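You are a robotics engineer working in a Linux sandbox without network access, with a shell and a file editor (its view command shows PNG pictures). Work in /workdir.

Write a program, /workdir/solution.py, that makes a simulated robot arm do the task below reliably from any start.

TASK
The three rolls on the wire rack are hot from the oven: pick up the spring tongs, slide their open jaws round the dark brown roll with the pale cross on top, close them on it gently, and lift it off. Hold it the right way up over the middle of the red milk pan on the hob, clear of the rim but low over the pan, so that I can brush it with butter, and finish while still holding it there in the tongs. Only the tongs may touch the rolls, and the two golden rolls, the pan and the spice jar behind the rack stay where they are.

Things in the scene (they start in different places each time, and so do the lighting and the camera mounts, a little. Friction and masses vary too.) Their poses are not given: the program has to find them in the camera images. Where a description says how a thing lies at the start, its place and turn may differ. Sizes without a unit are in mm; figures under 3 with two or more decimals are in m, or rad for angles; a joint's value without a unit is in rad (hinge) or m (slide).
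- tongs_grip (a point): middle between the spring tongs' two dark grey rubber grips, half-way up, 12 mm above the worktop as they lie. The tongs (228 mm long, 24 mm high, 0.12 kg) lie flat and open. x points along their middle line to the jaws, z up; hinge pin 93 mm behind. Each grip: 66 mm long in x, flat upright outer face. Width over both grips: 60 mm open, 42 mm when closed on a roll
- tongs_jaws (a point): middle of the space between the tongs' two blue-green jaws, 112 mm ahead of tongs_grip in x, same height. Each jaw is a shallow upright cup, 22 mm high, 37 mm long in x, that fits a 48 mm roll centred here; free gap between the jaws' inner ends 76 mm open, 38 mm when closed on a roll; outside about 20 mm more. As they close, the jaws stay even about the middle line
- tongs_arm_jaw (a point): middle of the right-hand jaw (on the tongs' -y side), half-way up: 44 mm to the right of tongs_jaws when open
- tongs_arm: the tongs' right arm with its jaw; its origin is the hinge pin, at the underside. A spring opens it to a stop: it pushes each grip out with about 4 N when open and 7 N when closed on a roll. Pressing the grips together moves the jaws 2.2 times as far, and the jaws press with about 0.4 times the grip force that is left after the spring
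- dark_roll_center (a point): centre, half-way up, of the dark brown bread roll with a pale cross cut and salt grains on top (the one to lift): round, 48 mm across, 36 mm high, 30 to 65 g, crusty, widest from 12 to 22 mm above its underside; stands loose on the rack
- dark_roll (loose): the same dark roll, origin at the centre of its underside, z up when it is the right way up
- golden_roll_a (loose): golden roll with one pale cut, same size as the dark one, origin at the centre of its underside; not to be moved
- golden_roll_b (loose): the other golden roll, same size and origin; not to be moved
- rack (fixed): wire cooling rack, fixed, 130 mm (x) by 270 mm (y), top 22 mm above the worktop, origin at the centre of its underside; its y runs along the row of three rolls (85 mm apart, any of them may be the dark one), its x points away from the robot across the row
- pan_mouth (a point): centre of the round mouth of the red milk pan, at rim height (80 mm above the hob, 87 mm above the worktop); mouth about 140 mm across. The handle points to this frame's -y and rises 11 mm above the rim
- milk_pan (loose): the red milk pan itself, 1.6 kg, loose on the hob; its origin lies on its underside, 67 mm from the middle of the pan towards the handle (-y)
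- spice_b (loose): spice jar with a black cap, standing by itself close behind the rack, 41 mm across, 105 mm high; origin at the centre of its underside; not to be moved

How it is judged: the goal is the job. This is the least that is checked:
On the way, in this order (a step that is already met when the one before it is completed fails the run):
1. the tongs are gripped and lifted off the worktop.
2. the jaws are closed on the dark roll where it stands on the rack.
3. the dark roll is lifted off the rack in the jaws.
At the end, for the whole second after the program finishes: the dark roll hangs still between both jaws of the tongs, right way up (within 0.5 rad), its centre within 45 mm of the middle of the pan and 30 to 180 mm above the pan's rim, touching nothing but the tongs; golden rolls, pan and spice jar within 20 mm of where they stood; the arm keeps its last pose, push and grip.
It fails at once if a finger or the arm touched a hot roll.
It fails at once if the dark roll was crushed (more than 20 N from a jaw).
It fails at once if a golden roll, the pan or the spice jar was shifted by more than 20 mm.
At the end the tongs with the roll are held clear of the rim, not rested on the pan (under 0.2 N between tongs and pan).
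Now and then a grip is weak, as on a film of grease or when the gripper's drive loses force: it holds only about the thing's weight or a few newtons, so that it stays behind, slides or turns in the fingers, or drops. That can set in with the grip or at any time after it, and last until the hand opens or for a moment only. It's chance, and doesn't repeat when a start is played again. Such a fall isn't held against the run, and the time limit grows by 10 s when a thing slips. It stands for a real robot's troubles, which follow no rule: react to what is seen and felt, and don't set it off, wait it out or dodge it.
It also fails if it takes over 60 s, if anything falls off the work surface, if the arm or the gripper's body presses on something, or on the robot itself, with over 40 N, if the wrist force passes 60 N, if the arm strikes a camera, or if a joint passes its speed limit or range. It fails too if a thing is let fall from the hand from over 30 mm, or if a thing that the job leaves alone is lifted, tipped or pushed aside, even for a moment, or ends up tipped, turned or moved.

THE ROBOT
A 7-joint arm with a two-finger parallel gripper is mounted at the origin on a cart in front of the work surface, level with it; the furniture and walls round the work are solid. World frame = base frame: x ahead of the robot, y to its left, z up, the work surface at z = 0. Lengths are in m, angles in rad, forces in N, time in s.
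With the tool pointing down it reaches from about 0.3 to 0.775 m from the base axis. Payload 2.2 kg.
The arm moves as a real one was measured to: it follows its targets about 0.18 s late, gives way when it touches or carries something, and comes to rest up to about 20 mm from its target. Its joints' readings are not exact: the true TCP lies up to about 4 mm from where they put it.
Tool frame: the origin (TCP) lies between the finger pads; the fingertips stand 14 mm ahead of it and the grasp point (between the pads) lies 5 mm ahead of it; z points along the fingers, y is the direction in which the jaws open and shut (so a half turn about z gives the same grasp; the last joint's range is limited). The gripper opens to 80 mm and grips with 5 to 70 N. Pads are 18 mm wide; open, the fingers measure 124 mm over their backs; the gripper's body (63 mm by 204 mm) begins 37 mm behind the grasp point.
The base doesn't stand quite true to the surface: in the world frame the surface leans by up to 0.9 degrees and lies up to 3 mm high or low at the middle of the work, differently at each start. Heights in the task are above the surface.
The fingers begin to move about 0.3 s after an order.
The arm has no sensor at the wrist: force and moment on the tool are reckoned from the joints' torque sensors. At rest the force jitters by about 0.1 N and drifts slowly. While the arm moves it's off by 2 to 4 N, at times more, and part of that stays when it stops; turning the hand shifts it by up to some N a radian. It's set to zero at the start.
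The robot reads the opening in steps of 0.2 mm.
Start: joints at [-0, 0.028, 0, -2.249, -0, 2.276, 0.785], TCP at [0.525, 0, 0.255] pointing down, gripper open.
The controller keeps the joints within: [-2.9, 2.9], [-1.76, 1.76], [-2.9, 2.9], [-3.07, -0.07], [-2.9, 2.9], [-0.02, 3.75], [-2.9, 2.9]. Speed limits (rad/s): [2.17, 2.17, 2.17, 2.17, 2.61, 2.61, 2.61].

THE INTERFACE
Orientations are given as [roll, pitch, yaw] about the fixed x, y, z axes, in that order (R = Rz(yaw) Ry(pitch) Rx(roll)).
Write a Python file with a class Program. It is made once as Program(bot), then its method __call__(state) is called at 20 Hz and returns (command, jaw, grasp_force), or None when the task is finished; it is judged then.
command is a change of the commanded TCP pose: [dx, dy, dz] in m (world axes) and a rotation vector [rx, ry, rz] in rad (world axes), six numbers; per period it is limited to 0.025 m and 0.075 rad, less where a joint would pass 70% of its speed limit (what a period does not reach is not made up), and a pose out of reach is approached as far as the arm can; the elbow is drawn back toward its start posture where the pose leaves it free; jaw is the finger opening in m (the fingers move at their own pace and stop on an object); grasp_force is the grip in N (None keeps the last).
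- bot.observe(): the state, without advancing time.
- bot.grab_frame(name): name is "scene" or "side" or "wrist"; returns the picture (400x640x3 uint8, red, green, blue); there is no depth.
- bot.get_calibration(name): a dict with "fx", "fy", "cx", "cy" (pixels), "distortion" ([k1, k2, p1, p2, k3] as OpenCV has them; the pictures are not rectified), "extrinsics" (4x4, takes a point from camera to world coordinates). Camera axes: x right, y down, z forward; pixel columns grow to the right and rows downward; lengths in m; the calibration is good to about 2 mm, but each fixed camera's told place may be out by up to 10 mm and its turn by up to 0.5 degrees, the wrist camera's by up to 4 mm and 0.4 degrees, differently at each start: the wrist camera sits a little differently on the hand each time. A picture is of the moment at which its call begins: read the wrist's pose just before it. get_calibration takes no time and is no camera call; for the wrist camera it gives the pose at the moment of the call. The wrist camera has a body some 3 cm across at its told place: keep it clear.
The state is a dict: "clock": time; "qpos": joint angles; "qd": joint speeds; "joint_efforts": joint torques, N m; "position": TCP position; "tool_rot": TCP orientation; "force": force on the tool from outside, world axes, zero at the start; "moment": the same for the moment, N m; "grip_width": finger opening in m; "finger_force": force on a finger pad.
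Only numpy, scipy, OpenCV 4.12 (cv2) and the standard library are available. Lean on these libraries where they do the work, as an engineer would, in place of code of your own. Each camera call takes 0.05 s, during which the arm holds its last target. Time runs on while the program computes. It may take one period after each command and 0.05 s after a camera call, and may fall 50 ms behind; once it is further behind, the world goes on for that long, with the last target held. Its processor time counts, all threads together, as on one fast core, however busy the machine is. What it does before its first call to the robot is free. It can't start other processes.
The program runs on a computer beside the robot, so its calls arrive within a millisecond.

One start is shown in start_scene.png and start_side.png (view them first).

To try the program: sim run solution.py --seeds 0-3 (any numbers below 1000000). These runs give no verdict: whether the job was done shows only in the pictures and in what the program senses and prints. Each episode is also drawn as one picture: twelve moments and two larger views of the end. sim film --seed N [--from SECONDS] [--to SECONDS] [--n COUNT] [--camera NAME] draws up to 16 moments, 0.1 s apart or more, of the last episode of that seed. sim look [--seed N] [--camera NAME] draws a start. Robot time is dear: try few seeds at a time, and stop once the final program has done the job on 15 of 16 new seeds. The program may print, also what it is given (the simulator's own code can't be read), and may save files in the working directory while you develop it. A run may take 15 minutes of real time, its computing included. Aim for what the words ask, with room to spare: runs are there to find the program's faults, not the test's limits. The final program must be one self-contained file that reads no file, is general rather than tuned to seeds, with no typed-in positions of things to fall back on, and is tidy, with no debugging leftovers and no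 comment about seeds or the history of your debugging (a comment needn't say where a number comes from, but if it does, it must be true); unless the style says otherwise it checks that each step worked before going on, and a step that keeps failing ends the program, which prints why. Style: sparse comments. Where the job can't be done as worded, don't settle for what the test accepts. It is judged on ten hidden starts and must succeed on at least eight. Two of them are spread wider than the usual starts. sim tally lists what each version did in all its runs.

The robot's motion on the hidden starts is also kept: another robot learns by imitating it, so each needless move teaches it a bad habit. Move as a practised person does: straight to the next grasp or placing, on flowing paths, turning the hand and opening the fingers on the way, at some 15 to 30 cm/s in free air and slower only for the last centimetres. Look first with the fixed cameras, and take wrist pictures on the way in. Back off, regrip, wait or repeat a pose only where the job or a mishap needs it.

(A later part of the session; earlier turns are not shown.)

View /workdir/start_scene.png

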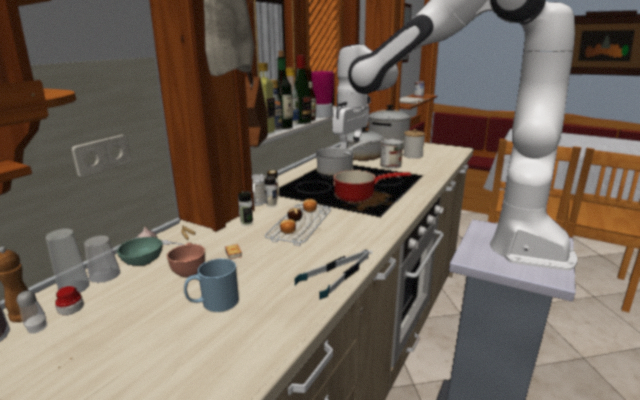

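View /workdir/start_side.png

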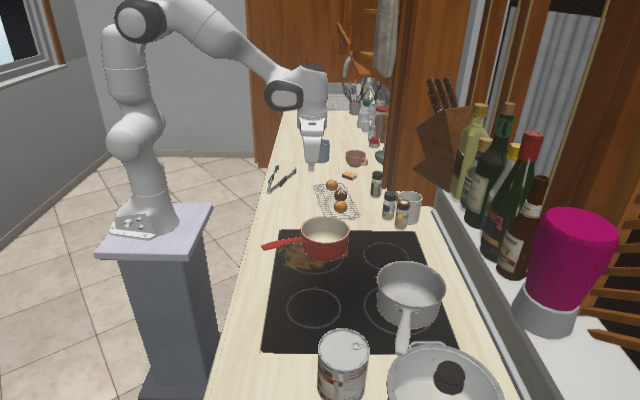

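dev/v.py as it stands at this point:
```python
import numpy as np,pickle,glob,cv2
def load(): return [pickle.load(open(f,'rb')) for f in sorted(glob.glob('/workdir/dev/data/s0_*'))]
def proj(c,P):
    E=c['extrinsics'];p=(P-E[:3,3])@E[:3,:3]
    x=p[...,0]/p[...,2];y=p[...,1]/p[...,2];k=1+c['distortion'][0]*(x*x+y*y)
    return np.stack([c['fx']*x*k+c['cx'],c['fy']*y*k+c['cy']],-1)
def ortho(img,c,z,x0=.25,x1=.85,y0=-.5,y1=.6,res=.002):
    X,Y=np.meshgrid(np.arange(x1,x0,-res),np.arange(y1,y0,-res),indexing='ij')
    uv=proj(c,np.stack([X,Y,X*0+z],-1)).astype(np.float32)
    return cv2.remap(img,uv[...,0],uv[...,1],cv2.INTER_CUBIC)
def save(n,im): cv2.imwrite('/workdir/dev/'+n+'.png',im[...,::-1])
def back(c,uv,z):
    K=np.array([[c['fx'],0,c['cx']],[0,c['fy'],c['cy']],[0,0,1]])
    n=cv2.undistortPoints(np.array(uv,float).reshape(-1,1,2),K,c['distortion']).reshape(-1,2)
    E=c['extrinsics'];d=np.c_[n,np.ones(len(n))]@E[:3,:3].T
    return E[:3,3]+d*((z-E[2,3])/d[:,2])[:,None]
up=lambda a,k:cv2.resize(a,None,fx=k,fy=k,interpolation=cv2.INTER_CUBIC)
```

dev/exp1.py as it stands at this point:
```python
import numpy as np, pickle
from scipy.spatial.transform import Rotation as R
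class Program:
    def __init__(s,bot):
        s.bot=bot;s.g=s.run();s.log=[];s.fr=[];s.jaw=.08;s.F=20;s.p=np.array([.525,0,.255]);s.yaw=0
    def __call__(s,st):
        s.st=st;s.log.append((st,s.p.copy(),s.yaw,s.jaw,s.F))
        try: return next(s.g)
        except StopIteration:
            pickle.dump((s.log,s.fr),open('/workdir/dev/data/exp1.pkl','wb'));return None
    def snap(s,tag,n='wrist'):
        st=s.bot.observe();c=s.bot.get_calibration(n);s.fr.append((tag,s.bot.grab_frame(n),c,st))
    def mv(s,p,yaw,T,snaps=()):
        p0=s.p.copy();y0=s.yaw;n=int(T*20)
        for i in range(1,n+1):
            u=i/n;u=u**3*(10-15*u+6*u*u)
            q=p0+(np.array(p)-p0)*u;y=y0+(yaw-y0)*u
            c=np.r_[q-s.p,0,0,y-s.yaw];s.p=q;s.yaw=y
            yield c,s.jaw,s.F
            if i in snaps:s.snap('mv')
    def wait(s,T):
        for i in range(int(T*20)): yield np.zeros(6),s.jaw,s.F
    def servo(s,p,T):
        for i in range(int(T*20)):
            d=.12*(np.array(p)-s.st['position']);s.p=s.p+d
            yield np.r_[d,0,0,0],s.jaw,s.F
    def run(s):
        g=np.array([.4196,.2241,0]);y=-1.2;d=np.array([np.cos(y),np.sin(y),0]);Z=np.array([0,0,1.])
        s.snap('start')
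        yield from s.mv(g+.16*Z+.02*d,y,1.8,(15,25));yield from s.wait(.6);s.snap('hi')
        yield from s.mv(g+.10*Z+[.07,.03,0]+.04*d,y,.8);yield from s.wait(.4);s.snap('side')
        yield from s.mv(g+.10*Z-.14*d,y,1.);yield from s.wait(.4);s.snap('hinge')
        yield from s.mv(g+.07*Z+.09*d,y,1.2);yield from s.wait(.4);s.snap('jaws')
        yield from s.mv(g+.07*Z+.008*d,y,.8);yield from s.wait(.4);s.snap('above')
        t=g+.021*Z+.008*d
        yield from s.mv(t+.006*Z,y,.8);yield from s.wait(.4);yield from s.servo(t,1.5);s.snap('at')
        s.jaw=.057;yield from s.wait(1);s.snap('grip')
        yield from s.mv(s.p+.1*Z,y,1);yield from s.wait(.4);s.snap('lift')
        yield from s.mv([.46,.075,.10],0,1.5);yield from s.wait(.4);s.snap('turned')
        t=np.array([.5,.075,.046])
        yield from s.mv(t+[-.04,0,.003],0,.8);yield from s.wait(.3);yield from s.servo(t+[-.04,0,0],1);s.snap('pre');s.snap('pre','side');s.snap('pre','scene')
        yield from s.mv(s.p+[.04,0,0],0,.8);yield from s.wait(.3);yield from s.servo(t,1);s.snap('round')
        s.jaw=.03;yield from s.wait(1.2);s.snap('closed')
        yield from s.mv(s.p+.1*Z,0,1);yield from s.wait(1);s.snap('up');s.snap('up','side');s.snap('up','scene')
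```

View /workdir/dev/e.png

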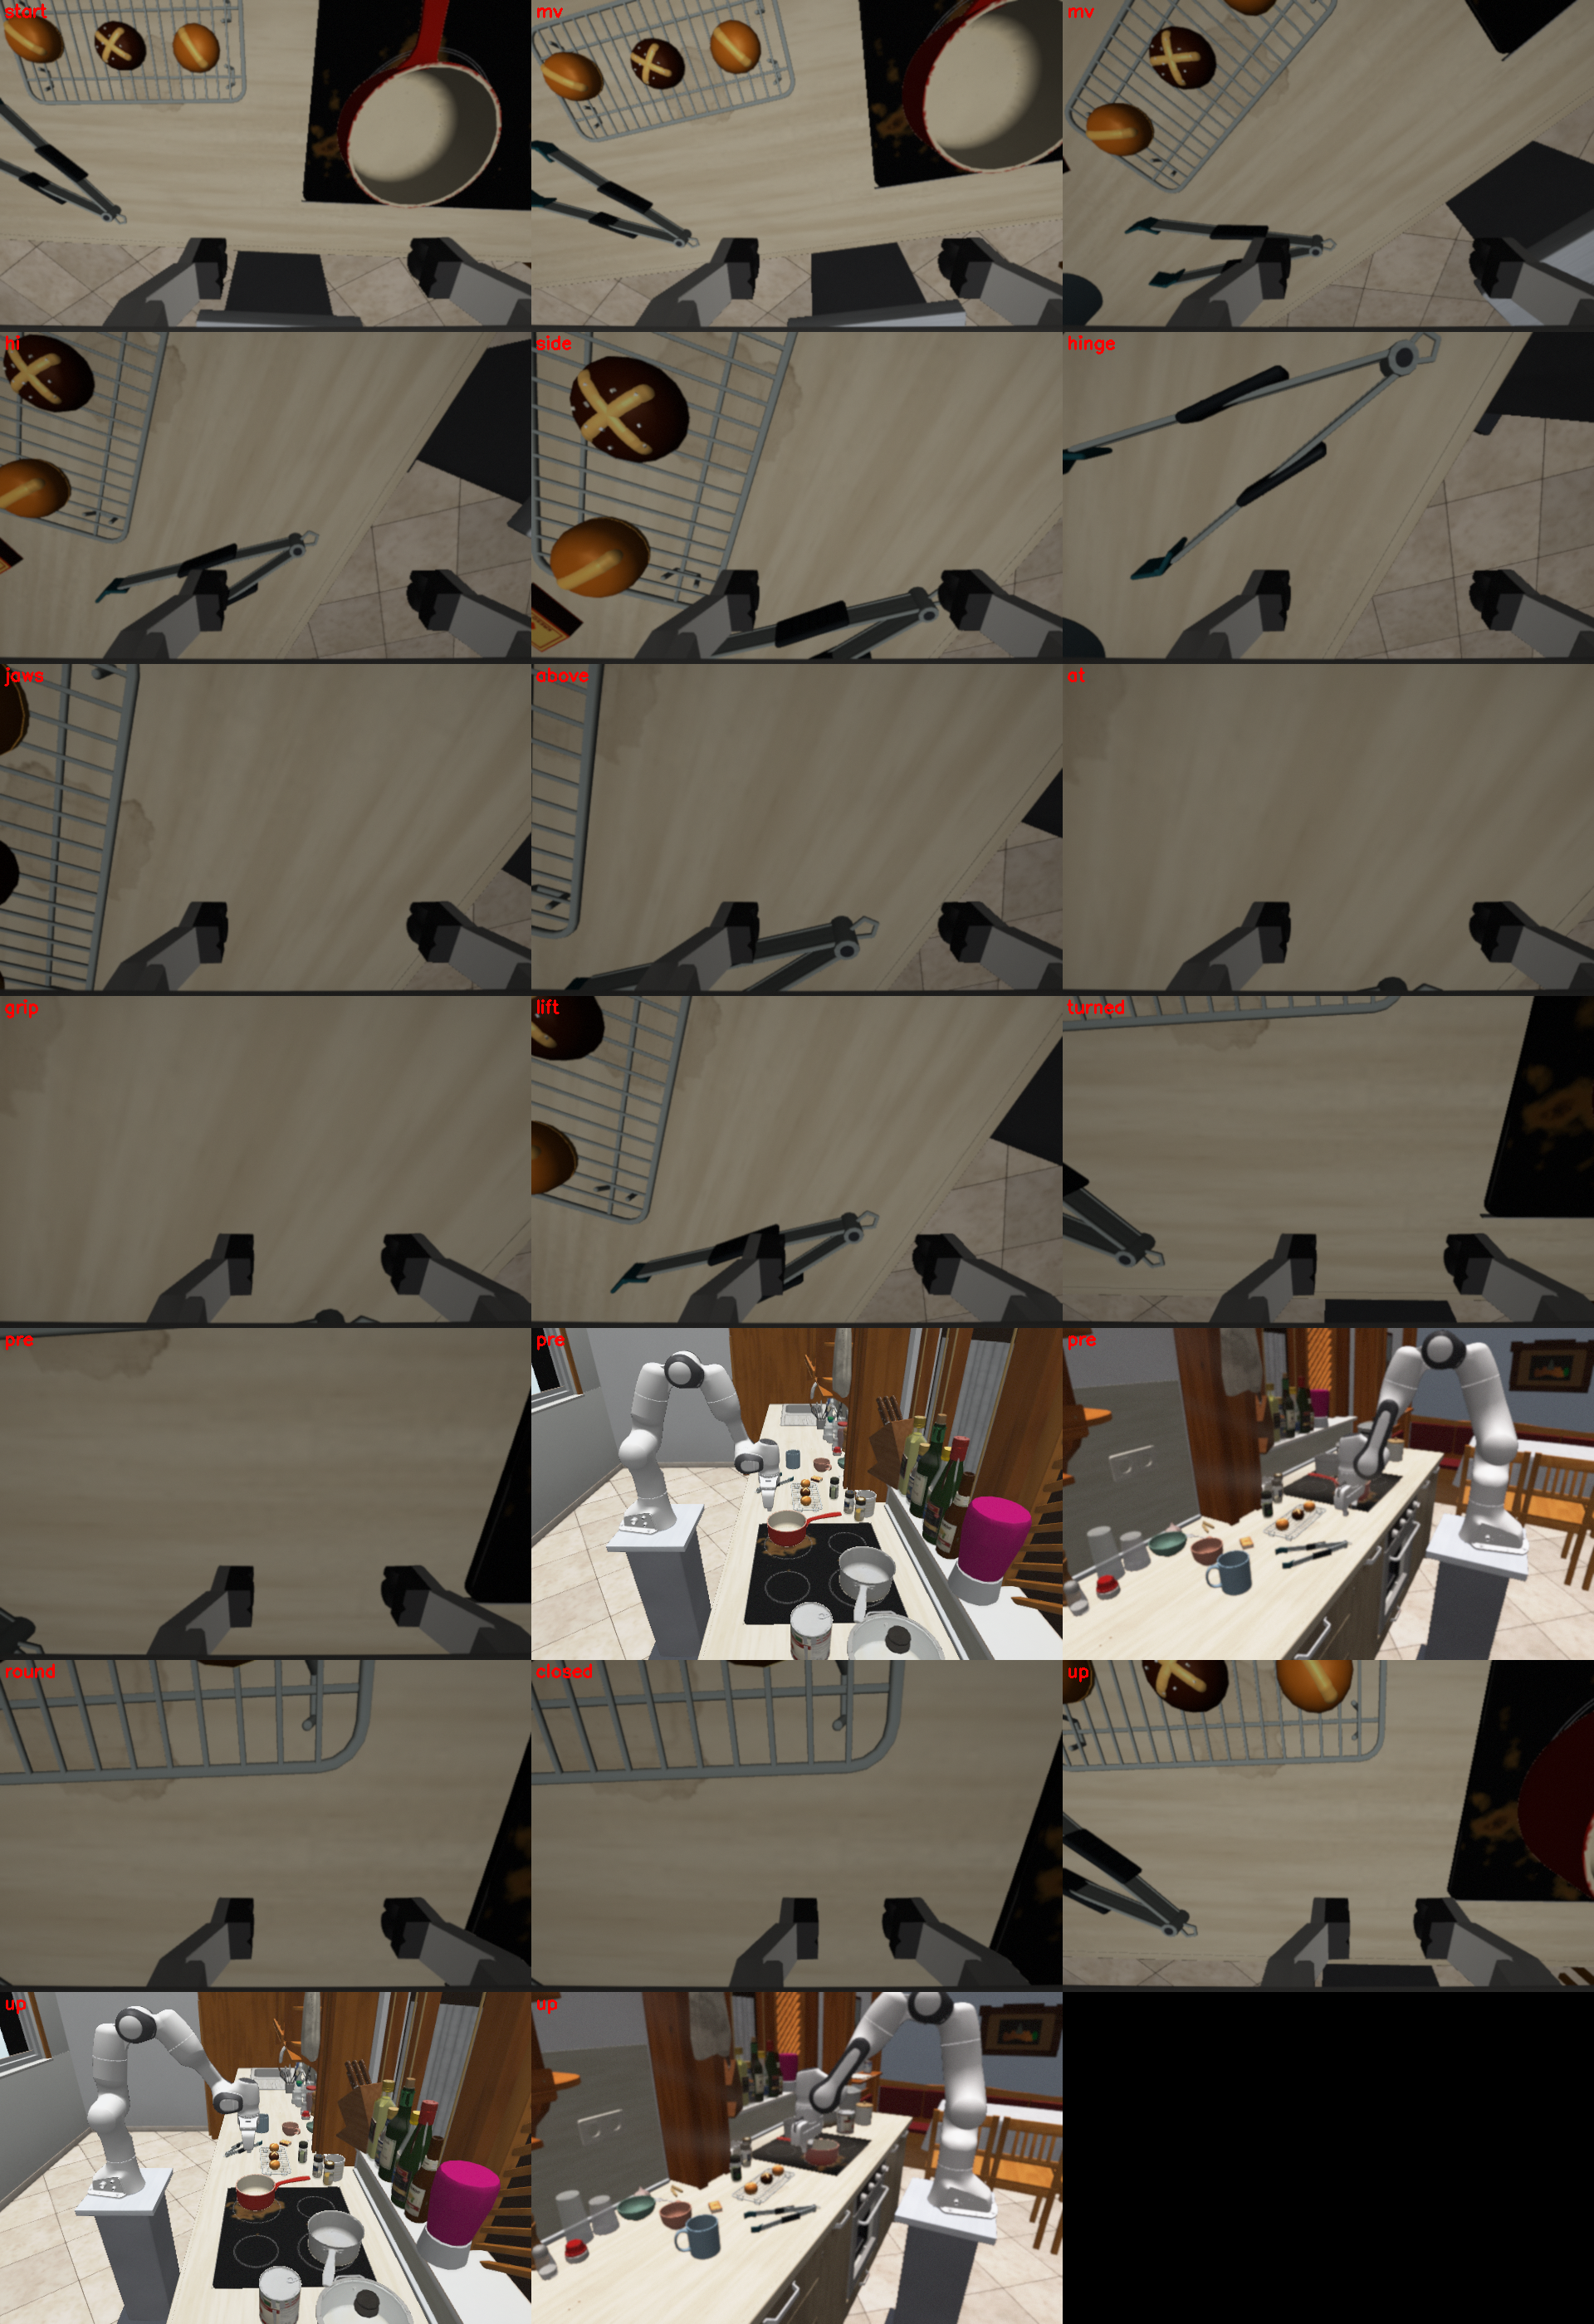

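```bash
cd /workdir/dev; for s in 11 13; do sim look --seed $s --camera wrist; done | cut -d' ' -f2 > l.txt; python3 -c "
from v import *
D=load()
for f in open('l.txt').read().split():
  im=cv2.imread(f)[...,::-1].astype(float);print(f,np.argmin([abs(im-d['wrist'][0]).mean() for d in D]))
"
cat > kin.py <<'E'
import numpy as np
from scipy.spatial.transform import Rotation as R
DH=[(0,.333,0),(0,0,-np.pi/2),(0,.316,np.pi/2),(.0825,0,np.pi/2),(-.0825,.384,-np.pi/2),(0,0,np.pi/2),(.088,0,np.pi/2)]
def fk(q,L=.2104):
    T=np.eye(4);o=[];z=[]
    for (a,d,al),t in zip(DH,q):
        c,s,ca,sa=np.cos(t),np.sin(t),np.cos(al),np.sin(al)
        T=T@np.array([[c,-s,0,a],[s*ca,c*ca,-sa,-d*sa],[s*sa,c*sa,ca,d*ca],[0,0,0,1]]);o.append(T[:3,3]);z.append(T[:3,2])
    p=T[:3,3]+L*T[:3,2];Rm=T[:3,:3]@R.from_euler('z',-np.pi/4).as_matrix()
    z=np.array(z);J=np.vstack([np.cross(z,p-np.array(o)).T,z.T])
    return p,Rm,J
Q0=np.array([0,.028,0,-2.249,0,2.276,.785])
def ik(q,p,Rm):
    for i in range(6):
        a,b,J=fk(q);e=np.r_[p-a,R.from_matrix(Rm@b.T).as_rotvec()];P=np.linalg.pinv(J)
        q=q+P@e+.3*(np.eye(7)-P@J)@(Q0-q)
    return q
E
python3 -c "
from v import *
from kin import *
np.set_printoptions(precision=1,suppress=True,linewidth=200)
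L,F=pickle.load(open('data/exp1.pkl','rb'))
print(fk(L[0][0]['qpos'])[0]*1e3,L[0][0]['position']*1e3,fk(Q0)[0]*1e3)
q=Q0;Q=[]
for st,p,y,j,f in L:
  q=ik(q,p,R.from_euler('xyz',[np.pi,0,y]).as_matrix());Q.append(q)
Q=np.array(Q);t=np.array([l[0]['clock'] for l in L])
for i in range(0,len(L),4):
  st=L[i][0];ql=np.array([np.interp(t[i]-.13,t,Q[:,k]) for k in range(7)])
  print('%.2f'%t[i],(ql-st['qpos'])*1e3,'\t',st['qd']*100,'\t%.3f'%st['qpos'][2])
"
```

```text
/workdir/dev/pics/look_5.png 12
/workdir/dev/pics/look_6.png 13
[524.2   0.  247.9] [524.2   0.  252.7] [524.8  -0.  249.7]
0.00 [  0.1 -10.1  -0.1   6.8  -0.  -12.8  -0. ] 	 [ 0.  -0.  -0.1  0.1 -0.2 -0.1 -0. ] 	0.000
0.25 [  0.3 -10.2   0.    6.4  -0.  -12.5   1.2] 	 [-0.1 -0.1 -0.2  0.   0.   0.2  0.1] 	0.000
0.45 [  3.8 -13.6   4.8  -1.9  -0.1  -4.6  29.5] 	 [ 4.1  0.   0.2 -4.9  0.2  1.2 26.7] 	0.000
0.65 [  5.5 -23.4  12.7 -17.4  -0.2   4.9  61. ] 	 [ 13.1  -0.2   9.2 -17.   -0.1  15.8  85.2] 	0.010
0.90 [ -0.3 -35.3  22.2 -31.2   0.5   9.5  94.6] 	 [ 22.5   0.1  16.8 -26.5  -0.1  24.7 123.6] 	0.045
1.10 [ -7.1 -34.6  26.  -27.7   0.6   7.8  92. ] 	 [ 21.4  -0.1  16.5 -25.    0.   25.5 150.9] 	0.075
1.30 [ -5.5 -20.6  28.3 -19.6  -2.3  11.2 107.2] 	 [ 30.7   1.8  18.4 -23.9   0.1  27.1 165.4] 	0.112
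1.55 [-6.3 -9.4 12.4 -3.3 -9.8  5.4 79.8] 	 [19.   7.6  6.6 -7.7 -0.1 15.3 99.4] 	0.146
1.75 [  6.4  -7.8   4.2  -0.7 -15.    4.5  71.2] 	 [17.6  9.3  1.2 -2.1 -1.  11.  73.2] 	0.153
1.95 [  3.3 -13.2  -0.1  -0.7 -16.3   0.7  45.3] 	 [ 7.8  4.6  0.   0.1  0.1  3.8 26.1] 	0.153
2.15 [  0.1 -15.6  -0.5  -0.8 -16.4  -1.   29.1] 	 [ 0.9  0.  -1.  -0.  -0.1  0.3  2.4] 	0.153
2.35 [ -5.1 -15.6   6.5  -0.8 -16.4  -1.1  28.1] 	 [ 4.1  0.1 -4.7 -0.1 -0.1  0.1  0.1] 	0.146
2.55 [-14.2 -15.6  15.8  -0.8 -16.4  -1.2  28.1] 	 [ 4.7 -0.  -4.5 -0.   0.1  0.  -0.1] 	0.137
2.80 [-21.8 -13.2  22.7   0.9 -16.8  -1.1  28. ] 	 [ 3.7  0.7 -4.1 -0.  -0.   2.2 -0.2] 	0.127
3.00 [ 34.3  34.3 -38.   43.9 -14.5  -3.8  18.3] 	 [ 2.1 26.3 -8.1 15.4 -5.8 15.5  0. ] 	0.116
3.20 [ 150.9   74.8 -152.2   83.6   49.1   -8.3  -34.8] 	 [ -0.   65.4 -10.3  53.3  -7.2  11.4  -0.1] 	0.096
3.40 [ 209.2   41.6 -202.4   62.3  114.5  -16.8  -85.4] 	 [ 0.6 52.  -6.  43.3 -1.9  3.7  0. ] 	0.079
3.60 [ 211.8   -6.8 -202.    22.5  123.1  -19.2  -92.1] 	 [ 3.3  9.8 -2.7  9.1  0.2 -0.1  0.1] 	0.071
3.80 [ 205.2  -10.2 -197.8   15.8  123.1  -19.2  -92.1] 	 [ 2.8 -0.2 -1.8  1.2  0.   0.  -0.1] 	0.067
4.05 [ 200.8  -10.8 -193.3   13.8  122.7  -18.7  -90.5] 	 [ 2.6  0.  -1.3  0.  -0.  -0.  -0.1] 	0.063
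4.25 [ 207.9  -28.7 -180.1  -15.   111.8   -6.   -51. ] 	 [24.7 -0.  -0.1 -2.7  0.1  0.2 21.5] 	0.062
4.45 [ 196.   -59.7 -148.9  -49.9   84.     5.7  -10.8] 	 [ 57.   -6.7   7.9 -20.3  -1.4  11.6  64.8] 	0.067
4.65 [ 161.5  -63.1 -129.7  -46.6   65.2    2.4   -7.7] 	 [ 57.6 -10.4  10.1 -16.3  -4.9   5.5  68.6] 	0.088
4.85 [ 125.5  -50.5 -121.1  -31.3   57.5    0.1  -25.3] 	 [25.2 -5.7 -0.3 -6.6 -0.2  0.6 23.9] 	0.098
5.05 [ 116.2  -44.7 -117.7  -25.    56.4   -0.4  -31.6] 	 [ 0.1 -0.4 -3.6 -0.6 -0.2  0.4 -0.1] 	0.097
5.25 [ 116.2  -44.7 -111.5  -24.8   56.4   -0.6  -31.6] 	 [-0.  -0.  -1.5 -0.2  0.1 -0.1  0.1] 	0.090
5.50 [ 115.4  -45.  -109.6  -25.2   56.6   -0.6  -32.7] 	 [ 0.2 -0.2 -1.5 -0.8  0.   0.8 -0.1] 	0.088
5.70 [  92.   -50.7 -102.6  -36.5   61.2    4.1  -67. ] 	 [ -5.4  -2.8 -12.  -12.5  -0.1  10.5  -9.3] 	0.074
5.90 [  71.5  -56.3 -103.1  -48.3   79.6    8.9 -108.8] 	 [-42.9  -4.9 -15.7 -25.4   0.   20.9 -58.6] 	0.047
6.10 [  96.3  -51.7 -119.7  -43.3  110.7    5.8 -130.7] 	 [-62.2  -0.1 -16.2 -18.9   8.6  19.6 -83.6] 	0.013
6.30 [ 140.7  -34.1 -140.   -24.7  140.4    0.4 -137.2] 	 [-48.9  -0.   -9.2  -7.1   6.2   8.1 -62. ] 	-0.013
6.50 [ 172.   -20.6 -150.5  -12.3  157.2   -1.8 -132.5] 	 [-16.2   0.2  -1.2  -0.9   1.7   1.4 -18.9] 	-0.023
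6.70 [ 177.5  -19.1 -152.8  -10.8  159.    -2.5 -129.4] 	 [ 0.  -0.   0.2 -0.2 -0.   0.2  0.1] 	-0.023
6.90 [ 177.5  -19.1 -152.9  -10.7  159.    -2.5 -129.4] 	 [-0.   0.   0.1  0.1 -0.   0.  -0. ] 	-0.023
7.15 [ 178.6  -19.2 -153.3  -10.9  158.8   -2.5 -127.9] 	 [-0.1 -0.1  1.4 -0.   0.   0.2  0.2] 	-0.022
7.35 [ 195.2  -21.2 -152.2  -12.9  153.3   -1.8  -88.6] 	 [16.9  0.2  3.4 -0.8  0.3  0.8  6.9] 	-0.017
7.55 [ 200.6  -21.5 -150.5  -11.8  142.7   -2.2  -60.3] 	 [36.6 -0.2  6.8  0.1 -0.1  0.1 40.3] 	-0.006
7.75 [ 180.5  -18.7 -153.    -6.2  136.5   -4.6  -72.5] 	 [21.2 -0.1  2.8  0.1  0.1 -0.  22.4] 	0.004
7.95 [ 170.3  -18.2 -153.4   -5.2  135.8   -5.1  -81.8] 	 [-0.3 -0.1 -0.4 -0.  -0.   0.2  0.2] 	0.006
8.15 [ 170.4  -18.2 -153.3   -5.2  135.8   -5.1  -81.8] 	 [ 0.3  0.2  0.1 -0.1 -0.2 -0.   0. ] 	0.005
8.40 [ 171.3  -17.2 -154.1   -5.   137.1   -4.4  -82.7] 	 [-0.1  0.1 -0.  -0.  -0.   0.2 -0.1] 	0.005
8.60 [ 198.6    3.6 -174.7    0.5  175.5    5.  -110.7] 	 [ 0.  10.6  0.2 -0.   0.2 13.  -0. ] 	0.005
8.80 [ 244.7   24.1 -204.5   15.6  264.5    0.7 -176.1] 	 [ 0.1 26.1 -0.  -0.1  0.  25.7  0.3] 	0.005
9.00 [ 264.9   17.2 -213.    28.1  326.2  -20.9 -222. ] 	 [ 0.1 18.6 -0.3  1.7 -0.2 14.5  0.1] 	0.005
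9.20 [ 267.3    3.3 -213.7   24.3  334.   -29.4 -227.8] 	 [ 0.2  1.4 -0.1  2.1 -0.1 -0.1  0. ] 	0.004
9.40 [ 267.3    3.1 -213.7   21.3  334.   -29.4 -227.8] 	 [ 0.1  0.  -0.2  0.5  0.1  0.  -0.3] 	0.004
9.60 [ 266.7    7.  -213.5   24.9  335.4  -30.5 -229.3] 	 [-0.1  0.2 -0.3  1.4 -0.1  0.2 -0. ] 	0.004
9.80 [ 265.5   14.8 -212.9   31.4  340.1  -33.2 -234. ] 	 [ 0.   3.1 -0.2  4.7 -0.1  0.2  0. ] 	0.003
10.00 [ 264.9   15.3 -212.1   31.6  346.   -34.  -239.3] 	 [ 0.1  5.1 -0.4  4.7  0.   0.  -0.2] 	0.003
10.20 [ 264.9   12.5 -211.6   29.1  350.6  -33.6 -243.2] 	 [-0.2  3.1 -0.3  2.7  0.1 -0.   0.1] 	0.002
10.40 [ 264.8   10.  -211.4   26.9  351.7  -33.5 -244.4] 	 [ 0.1  0.4 -0.1  0.7 -0.1  0.1  0. ] 	0.002
10.60 [ 264.6    8.5 -211.3   25.6  350.6  -33.7 -243.6] 	 [-0.1 -0.1 -0.2 -0.1 -0.2 -0.  -0. ] 	0.002
10.80 [ 264.5    6.8 -211.3   24.2  349.2  -33.9 -242.6] 	 [ 0.1 -0.1 -0.1  0.2 -0.1  0.  -0. ] 	0.002
11.05 [ 264.3    4.7 -211.3   22.5  347.7  -34.1 -241.4] 	 [ 0.   0.1 -0.2  0.  -0.1 -0.   0.1] 	0.002
11.25 [ 264.3    4.7 -211.2   22.5  347.6  -34.1 -241.4] 	 [ 0.2  0.2  0.  -0.1  0.1  0.2  0.1] 	0.002
11.45 [ 264.3    4.7 -211.2   22.5  347.6  -34.1 -241.4] 	 [ 0.1 -0.2 -0.1 -0.1  0.1 -0.2 -0.2] 	0.002
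11.65 [ 264.3    4.7 -211.2   22.5  347.6  -34.1 -241.4] 	 [ 0.   0.  -0.1 -0.2  0.1  0.  -0. ] 	0.002
11.85 [ 264.3    4.7 -211.1   22.5  347.6  -34.1 -241.4] 	 [-0.2  0.1 -0.2  0.  -0.   0.2 -0.2] 	0.002
12.10 [ 264.3    4.7 -211.1   22.5  347.5  -34.1 -241.4] 	 [-0.2 -0.1 -0.1 -0.1 -0.  -0.2 -0.1] 	0.001
12.30 [ 262.    -7.3 -211.5   17.7  332.7  -40.7 -230.2] 	 [-0.1 -0.2  0.1  1.4 -0.1 -0.1 -0.2] 	0.001
12.50 [ 231.8  -60.  -198.5   -4.8  237.   -70.8 -159.2] 	 [  0.  -23.8   0.1   0.1   0.2 -22.6   0. ] 	0.001
12.70 [ 124.7  -90.1 -115.9  -26.    90.3  -67.4  -52.6] 	 [ -0.2 -50.   -0.1   0.   -0.2 -49.5   0. ] 	0.001
12.90 [ 11.5 -72.3 -13.3 -30.3  16.4 -45.5   0.5] 	 [  0.  -40.5   0.1  -3.8   0.  -34.3  -0.1] 	0.001
13.10 [-23.1 -42.6  19.7 -19.3   3.4 -31.    9.9] 	 [  0.2 -10.2   0.   -5.8  -0.   -3.6   0.1] 	0.001
13.30 [-23.8 -38.4  20.4 -11.9   3.2 -30.5  10. ] 	 [-0.2 -0.1 -0.1 -2.1 -0.1  0.1 -0.4] 	0.001
13.55 [-23.8 -38.4  20.4 -10.2   3.2 -30.5   9.9] 	 [ 0.1 -0.   0.1 -0.   0.1 -0.3 -0.2] 	0.001
13.75 [-28.  -38.7  20.8 -11.5   3.  -29.2  -8.9] 	 [-0.2  0.1  0.3 -0.9 -0.2  0.1 -2.2] 	0.001
13.95 [-43.5 -40.6  23.5 -17.3   2.  -20.6 -60.1] 	 [-16.3  -0.3   0.1  -3.9  -0.1   0.1 -81.3] 	0.001
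14.15 [-50.  -42.   27.1 -24.6   0.3  -4.3 -96.5] 	 [ -35.2   -0.     0.3   -6.8   -0.     2.5 -152.2] 	0.001
14.35 [ -45.7  -38.4   27.3  -24.5   -1.6    1.3 -116.1] 	 [ -45.9    0.2    4.1   -8.4    0.2    9.  -182.4] 	0.004
14.55 [ -34.3  -29.2   21.   -17.    -4.7    1.  -112.8] 	 [ -41.9   -0.     6.1   -5.5    0.1    6.6 -164.9] 	0.015
14.75 [-23.5 -19.4  16.8  -9.2  -8.9   0.8 -84.9] 	 [ -26.5   -0.1    4.3   -2.2   -0.1    3.  -105.8] 	0.026
14.95 [-17.  -15.3  15.   -5.9 -10.9   0.2 -47.9] 	 [ -6.4   0.9   1.2  -0.   -0.7   0.9 -35.5] 	0.031
15.15 [-16.7 -15.9  13.3  -5.7 -10.5  -0.7 -26.7] 	 [ 0.   0.   1.8  0.2 -0.2  0.2 -3.6] 	0.034
15.35 [-16.7 -16.   11.9  -5.7 -10.5  -0.8 -22.9] 	 [ 0.1  0.   0.1 -0.1  0.   0.1 -1. ] 	0.035
15.60 [-16.5 -15.1  11.7  -5.6 -10.5  -0.2 -21.7] 	 [-0.1  0.8  0.  -0.1  0.   1.6 -0.2] 	0.035
15.80 [-10.2   2.1   5.   -1.5 -11.5   9.7 -20.9] 	 [ 0.  15.1  0.1 -0.8 -0.2 18.  -0. ] 	0.035
16.00 [  4.9  16.8  -9.9   7.6  -7.3  13.  -22.3] 	 [ 0.  32.2  0.1 -0.1 -1.4 31.3  0.1] 	0.035
16.20 [ 15.8   3.7 -19.9  16.2  -0.1  -4.8 -26. ] 	 [-0.1 21.7 -0.4 -0.1 -0.6 19.2 -0.2] 	0.035
16.40 [ 17.3 -11.7 -20.4  15.6   1.1 -16.2 -26.7] 	 [ 0.1  0.8 -0.2  1.4 -0.   0.1  0. ] 	0.034
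16.60 [ 17.3 -11.7 -20.   12.6   1.1 -16.2 -26.7] 	 [-0.   0.3 -0.4  0.9  0.1 -0.1  0.1] 	0.033
16.80 [ 15.2  -6.5 -18.9  18.6   1.4 -20.7 -29.2] 	 [ 0.   0.1 -1.   2.6  0.   0.1 -0.8] 	0.032
17.00 [ 13.4  -1.4 -17.2  22.2   1.9 -23.7 -29.8] 	 [-0.   1.4 -1.   3.1 -0.   0.1 -1.1] 	0.030
17.20 [ 12.9  -0.7 -16.3  22.    2.4 -23.5 -29.5] 	 [ 0.1  3.  -0.5  2.3 -0.1 -0.1 -0.5] 	0.028
17.40 [ 13.3  -2.4 -16.1  20.3   2.9 -22.  -29.1] 	 [ 0.1  2.1 -0.5  1.2 -0.  -0.  -0.3] 	0.028
17.75 [ 12.7  -4.1 -15.3  18.9   3.  -21.3 -28.5] 	 [ 0.2  0.  -0.   0.4 -0.1  0.1 -0.1] 	0.027
17.95 [ 11.5  -0.8 -14.7  24.6   3.1 -25.8 -28.9] 	 [ 0.   2.5 -0.7  5.5 -0.1  0.2 -0.9] 	0.026
18.15 [  7.5   9.7 -12.5  44.8   3.7 -46.6 -30.4] 	 [-0.1 11.2 -2.  22.4  0.1 -7.2 -2.4] 	0.024
18.35 [  3.2  11.5  -9.   47.7   4.3 -50.4 -30.9] 	 [ -0.1  13.9  -1.8  26.8   0.1 -12.5  -2.2] 	0.020
18.55 [  1.8  -0.1  -6.7  30.6   4.5 -44.9 -29.8] 	 [ 0.1  7.  -0.3  9.7  0.  -2.7 -0.7] 	0.017
18.75 [  1.8  -6.9  -6.4  23.6   4.5 -43.9 -29.2] 	 [-0.1  0.8  0.3  0.3 -0.   0.2  0.1] 	0.017
18.95 [  1.6  -8.5  -6.3  22.3   4.4 -44.  -29. ] 	 [-0.1  0.1 -0.3  0.2  0.2 -0.  -0.3] 	0.017
19.15 [  0.9 -12.5  -5.6  18.9   4.2 -44.5 -28.5] 	 [-0.1 -0.  -0.2  0.1 -0.2 -0.  -0.4] 	0.016
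19.35 [  0.4 -16.5  -4.9  15.4   3.9 -44.8 -28. ] 	 [-0.  -0.1 -0.2  0.   0.  -0.3 -0.4] 	0.016
19.55 [  0.1 -20.5  -4.4  12.    3.6 -45.1 -27.4] 	 [-0.1 -0.3 -0.1 -0.1 -0.  -0.3 -0.1] 	0.016
19.75 [ -0.2 -24.4  -4.    8.8   3.3 -45.5 -26.9] 	 [ 0.3  0.1 -0.1  0.2  0.1 -0.3 -0.1] 	0.016
20.00 [ -0.3 -27.   -3.7   6.7   3.1 -45.8 -26.4] 	 [ 0.1  0.  -0.1 -0.  -0.  -0.1 -0.1] 	0.016
20.20 [ -0.3 -27.   -3.5   6.7   3.1 -45.8 -26.2] 	 [-0.   0.2  0.2  0.1 -0.  -0.1 -0. ] 	0.016
20.40 [ -0.3 -27.   -3.4   6.7   3.1 -45.8 -26. ] 	 [-0.1  0.2  0.   0.2 -0.  -0.2 -0. ] 	0.016
20.60 [ -0.3 -27.   -3.2   6.7   3.1 -45.8 -25.8] 	 [-0.1 -0.1 -0.1  0.2  0.  -0.   0. ] 	0.015
20.80 [ -0.3 -27.   -3.1   6.7   3.1 -45.8 -25.6] 	 [-0.1  0.  -0.4 -0.2  0.1  0.1 -0.1] 	0.015
21.00 [ -0.3 -27.   -3.    6.7   3.1 -45.8 -25.4] 	 [-0.1 -0.2 -0.1  0.2  0.1 -0.   0.1] 	0.015
21.25 [ -0.5 -28.1  -2.8   6.4   3.  -46.5 -25.1] 	 [-0.1  0.1  0.  -0.1 -0.1 -0.4  0. ] 	0.015
21.45 [ -5.3 -52.2   1.9  -0.1   0.5 -61.  -23.1] 	 [  0.  -13.7  -0.1  -0.1   0.2 -16.3   0.1] 	0.015
21.65 [-18.8 -77.5  15.3 -11.3  -3.1 -71.4 -20.3] 	 [ -0.1 -41.3   0.1   0.1  -0.2 -41.9  -0.1] 	0.015
21.85 [-32.8 -69.8  29.9 -14.2  -1.8 -61.8 -21. ] 	 [ -0.1 -45.3  -0.    0.3  -0.  -43.7  -0.1] 	0.015
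22.05 [-40.  -43.3  37.  -11.7   0.6 -42.  -22.7] 	 [  0.4 -20.8   0.   -0.   -0.1 -18.6  -0.1] 	0.015
22.25 [-41.1 -32.4  37.7 -10.2   0.9 -33.8 -22.8] 	 [-0.  -0.5 -0.1 -2.5  0.1 -0.1  0. ] 	0.015
22.45 [-41.1 -32.4  37.7  -6.4   0.9 -33.8 -22.8] 	 [-0.1  0.   0.  -0.8 -0.   0.1 -0.2] 	0.015
22.65 [-41.1 -32.4  37.7  -6.    0.9 -33.8 -22.8] 	 [ 0.2  0.1  0.1  0.1 -0.3  0.1  0. ] 	0.015
22.85 [-41.1 -32.4  37.7  -6.    0.9 -33.8 -22.8] 	 [-0.  -0.2 -0.1 -0.1 -0.   0.2 -0.1] 	0.015
23.05 [-41.1 -32.4  37.7  -6.    0.9 -33.8 -22.8] 	 [ 0.1  0.   0.2  0.   0.  -0.2  0. ] 	0.015
```

```bash
cd /workdir; sim run dev/exp1.py --seeds 11; cd dev; python3 -c "
from v import *
np.set_printoptions(precision=1,suppress=True,linewidth=200)
L,F=pickle.load(open('data/exp1.pkl','rb'))
from scipy.spatial.transform import Rotation as R
for st,p,y,j,f in L[::2]:
  if not (10.8<st['clock']<13.5 or st['clock']>19):continue
  print('%.2f'%st['clock'],st['position']*1e3,st['force'],st['moment']*10,j,'%.1f %.1f'%(st['grip_width']*1e3,st['finger_force']))
ims=[cv2.putText(f[1].copy(),f[0],(5,20),0,.7,(255,0,0),2) for f in F[3:]]
while len(ims)%3:ims.append(ims[0]*0)
save('e',np.vstack([np.hstack(ims[i:i+3]) for i in range(0,len(ims),3)]))
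"
```

View /workdir/dev/e.png

```text
seed 11: ran (24.55 s, 0.05 s of it while the program computed)
  peaks (forces smoothed over 0.04 s; joint_speed as a share of its limit): {'wrist_N': 2.05, 'joint_speed': 0.7}
seed 11 drawn, picture: /workdir/pics/film_18_11.png
1 run
10.90 [422.9 216.9  20.1] [-3.6  1.4  4.3] [-1.8 -2.2 -0.9] 0.08 79.9 0.1
11.05 [422.9 216.9  20.1] [-3.6  1.3  4.4] [-1.8 -2.1 -0.9] 0.057 79.9 0.1
11.15 [422.9 216.9  20.1] [-3.6  1.4  4.3] [-1.7 -2.3 -0.9] 0.057 79.9 0.1
11.25 [422.9 216.9  20.1] [-3.6  1.3  4.3] [-1.7 -2.2 -1. ] 0.057 79.9 0.1
11.35 [422.9 216.8  20.1] [-3.3  1.2  4.2] [-2.3 -2.1 -0.8] 0.057 73.8 0.1
11.45 [423.  216.6  20.1] [-3.4  1.2  4.1] [-2.  -1.6 -0.9] 0.057 64.2 2.9
11.55 [423.  216.6  20.1] [-3.6  1.1  4.7] [-2.4 -1.1 -0.7] 0.057 58.1 3.4
11.65 [423.  216.6  20.1] [-3.5  1.   4.8] [-2.4 -1.  -0.7] 0.057 57.2 3.4
11.75 [423.  216.6  20.1] [-3.5  1.   4.7] [-2.3 -1.1 -0.8] 0.057 57.2 3.4
11.85 [423.  216.6  20.1] [-3.5  1.1  4.8] [-2.3 -1.1 -0.7] 0.057 57.0 3.4
11.95 [423.  216.6  20.1] [-3.4  1.1  4.8] [-2.3 -1.  -0.7] 0.057 57.0 3.4
12.10 [423.  216.6  20.1] [-3.5  1.1  4.8] [-2.3 -1.1 -0.7] 0.057 57.0 3.4
12.20 [423.  216.6  20.1] [-3.5  1.   4.8] [-2.4 -0.9 -0.7] 0.057 57.0 3.4
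12.30 [423.3 216.8  20.3] [-3.2  1.2  2.8] [-1.6 -1.8 -0.8] 0.057 57.0 3.3
12.40 [424.4 217.3  21.5] [-2.4  0.5  1.4] [-1.2 -1.6 -0.6] 0.057 57.0 3.2
12.50 [426.3 218.3  27.2] [-3.3  1.3 -1. ] [-0.5 -1.2 -0.7] 0.057 57.0 3.2
12.60 [428.8 219.4  39.3] [-1.4  0.9 -2.6] [ 0.2 -0.1 -0.1] 0.057 57.0 3.2
12.70 [432.  220.9  57.3] [-1.6  0.2 -3.6] [ 1.2  0.2 -0.5] 0.057 57.0 3.2
12.80 [435.  222.3  77.5] [-1.3  1.  -2.1] [ 0.8 -0.2 -0.3] 0.057 57.0 3.2
12.90 [436.7 223.   95.7] [-2.2  2.5 -1.2] [ 0.5 -0.5 -0.3] 0.057 57.0 3.2
13.00 [436.7 222.9 108.2] [-1.3  2.9 -1.7] [ 0.5 -0.1  0.4] 0.057 57.0 3.2
13.10 [435.6 222.4 114. ] [-1.   3.3 -1.1] [-0.1 -0.3  0.7] 0.057 57.0 3.2
13.20 [434.3 221.7 114.6] [-0.8  3.3 -1.2] [-0.3 -0.4  0.8] 0.057 57.0 3.2
13.30 [433.  221.  113.6] [-1.3  3.2 -0.7] [-0.6 -0.6  0.6] 0.057 57.0 3.2
13.40 [432.3 220.7 113.1] [-1.1  3.2 -0.9] [-0.6 -0.7  0.6] 0.057 57.0 3.2
19.05 [501.5  75.5  44.3] [-0.7 -0.4 -0.1] [ 0.8  0.1 -0.3] 0.057 57.0 3.3
19.15 [501.5  75.5  44.3] [-0.6 -0.4 -0.1] [ 0.6  0.1 -0.2] 0.057 57.0 3.3
19.25 [501.5  75.4  44.3] [-0.4 -0.3 -0.2] [ 0.7  0.  -0.2] 0.057 57.0 3.3
19.35 [501.6  75.3  44.3] [-0.4 -0.2 -0.2] [ 0.7  0.  -0.2] 0.057 57.0 3.3
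19.45 [501.6  75.2  44.3] [-0.4 -0.1 -0.2] [ 0.5  0.1 -0. ] 0.057 57.0 3.3
19.55 [501.6  75.1  44.3] [-0.3 -0.1 -0.1] [ 0.7  0.1 -0.1] 0.057 57.0 3.3
19.65 [501.5  75.   44.3] [-0.1 -0.1 -0.2] [ 0.6  0.  -0.2] 0.057 57.0 3.3
19.75 [501.5  75.   44.3] [-0.3 -0.2 -0.1] [ 0.6  0.1 -0.3] 0.057 57.0 3.3
19.90 [501.5  75.   44.2] [-0.1 -0.3 -0.1] [ 0.7 -0.  -0.2] 0.03 57.0 3.3
20.00 [501.5  75.   44.2] [-0.2 -0.3 -0.1] [ 0.7  0.  -0.2] 0.03 57.0 3.3
20.10 [501.5  74.9  44.2] [-0.1 -0.3 -0.2] [ 0.8  0.1 -0.2] 0.03 57.0 3.3
20.20 [501.5  74.9  44.2] [-0.  -0.3 -0.2] [ 0.6 -0.1 -0.1] 0.03 50.8 3.9
20.30 [501.5  74.7  44.2] [-0.2 -0.1 -0.6] [ 0.2  0.3 -0.2] 0.03 41.3 4.6
20.40 [501.5  74.5  44.2] [-0.1 -0.3 -0.7] [ 0.3  0.2 -0.2] 0.03 32.5 5.0
20.50 [501.5  74.5  44.2] [-0.2 -0.2 -0.8] [ 0.2  0.3 -0.2] 0.03 30.4 5.1
20.60 [501.5  74.4  44.2] [-0.2 -0.2 -0.7] [ 0.3  0.2 -0.2] 0.03 30.2 5.1
20.70 [501.5  74.4  44.2] [-0.2 -0.3 -0.7] [ 0.2  0.3 -0.2] 0.03 30.2 5.1
20.80 [501.5  74.4  44.2] [-0.2 -0.2 -0.6] [ 0.3  0.2 -0.3] 0.03 30.2 5.1
20.90 [501.5  74.4  44.2] [-0.3 -0.2 -0.7] [ 0.3  0.2 -0.2] 0.03 30.2 5.1
21.00 [501.5  74.4  44.2] [-0.4 -0.1 -0.6] [ 0.4  0.3 -0.1] 0.03 30.2 5.1
21.15 [501.5  74.3  44.2] [-0.3 -0.  -0.6] [ 0.3  0.2 -0.1] 0.03 30.2 5.1
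21.25 [501.5  74.3  44.2] [-0.2  0.1 -0.5] [ 0.3  0.1 -0. ] 0.03 30.2 5.1
21.35 [501.4  74.3  44.4] [-0.1 -0.1 -1.1] [ 0.3  0.1 -0.3] 0.03 30.2 5.1
21.45 [501.5  74.2  47. ] [ 0.2 -0.6 -2.3] [ 0.1  0.8 -0.5] 0.03 30.2 5.1
21.55 [502.5  74.1  55.1] [-0.7 -0.7 -2.9] [-0.1  0.6 -0.2] 0.03 30.2 5.1
21.65 [504.5  74.1  69.5] [-1.3  0.8 -3.7] [-0.3  0.5  0.5] 0.03 30.2 5.3
21.75 [506.7  74.2  88.4] [-0.3  0.8 -2. ] [-0.1  0.1  0.4] 0.03 30.2 5.4
21.85 [508.3  74.1 108.5] [-1.2 -0.2 -1.4] [ 0.1 -0.3  0.2] 0.03 30.2 5.4
21.95 [509.2  74.  126.1] [-1.4  0.3 -0.8] [-0.1 -0.2  0.5] 0.03 30.2 5.4
22.05 [509.5  74.  138.4] [-0.2 -0.2 -0.3] [ 0.2 -0.1 -0. ] 0.03 30.2 5.4
22.15 [509.7  74.1 144.2] [ 0.6 -0.9 -0.7] [ 0.1  0.2 -0.6] 0.03 30.2 5.4
22.25 [509.5  74.2 144.8] [ 0.8 -0.8 -1.6] [ 0.2  0.2 -0.5] 0.03 30.2 5.4
22.35 [508.5  74.  144. ] [ 1.  -0.7 -0.5] [ 0.4 -0.1 -0.6] 0.03 30.2 5.4
22.45 [507.8  73.9 143.5] [ 1.7 -0.6 -0.2] [ 0.4 -0.4 -0.6] 0.03 30.2 5.4
22.55 [507.6  73.9 143.3] [ 1.7 -0.6 -0.2] [ 0.4 -0.3 -0.5] 0.03 30.2 5.4
22.65 [507.6  73.9 143.3] [ 1.7 -0.6 -0.2] [ 0.5 -0.4 -0.6] 0.03 30.2 5.4
22.75 [507.6  73.9 143.3] [ 1.8 -0.6 -0.2] [ 0.4 -0.5 -0.6] 0.03 30.2 5.4
22.85 [507.6  73.9 143.3] [ 1.8 -0.5 -0.2] [ 0.5 -0.4 -0.6] 0.03 30.2 5.4
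22.95 [507.6  73.9 143.3] [ 1.7 -0.6 -0.1] [ 0.4 -0.4 -0.6] 0.03 30.2 5.4
23.05 [507.6  73.9 143.3] [ 1.6 -0.7 -0.1] [ 0.4 -0.3 -0.6] 0.03 30.2 5.4
```

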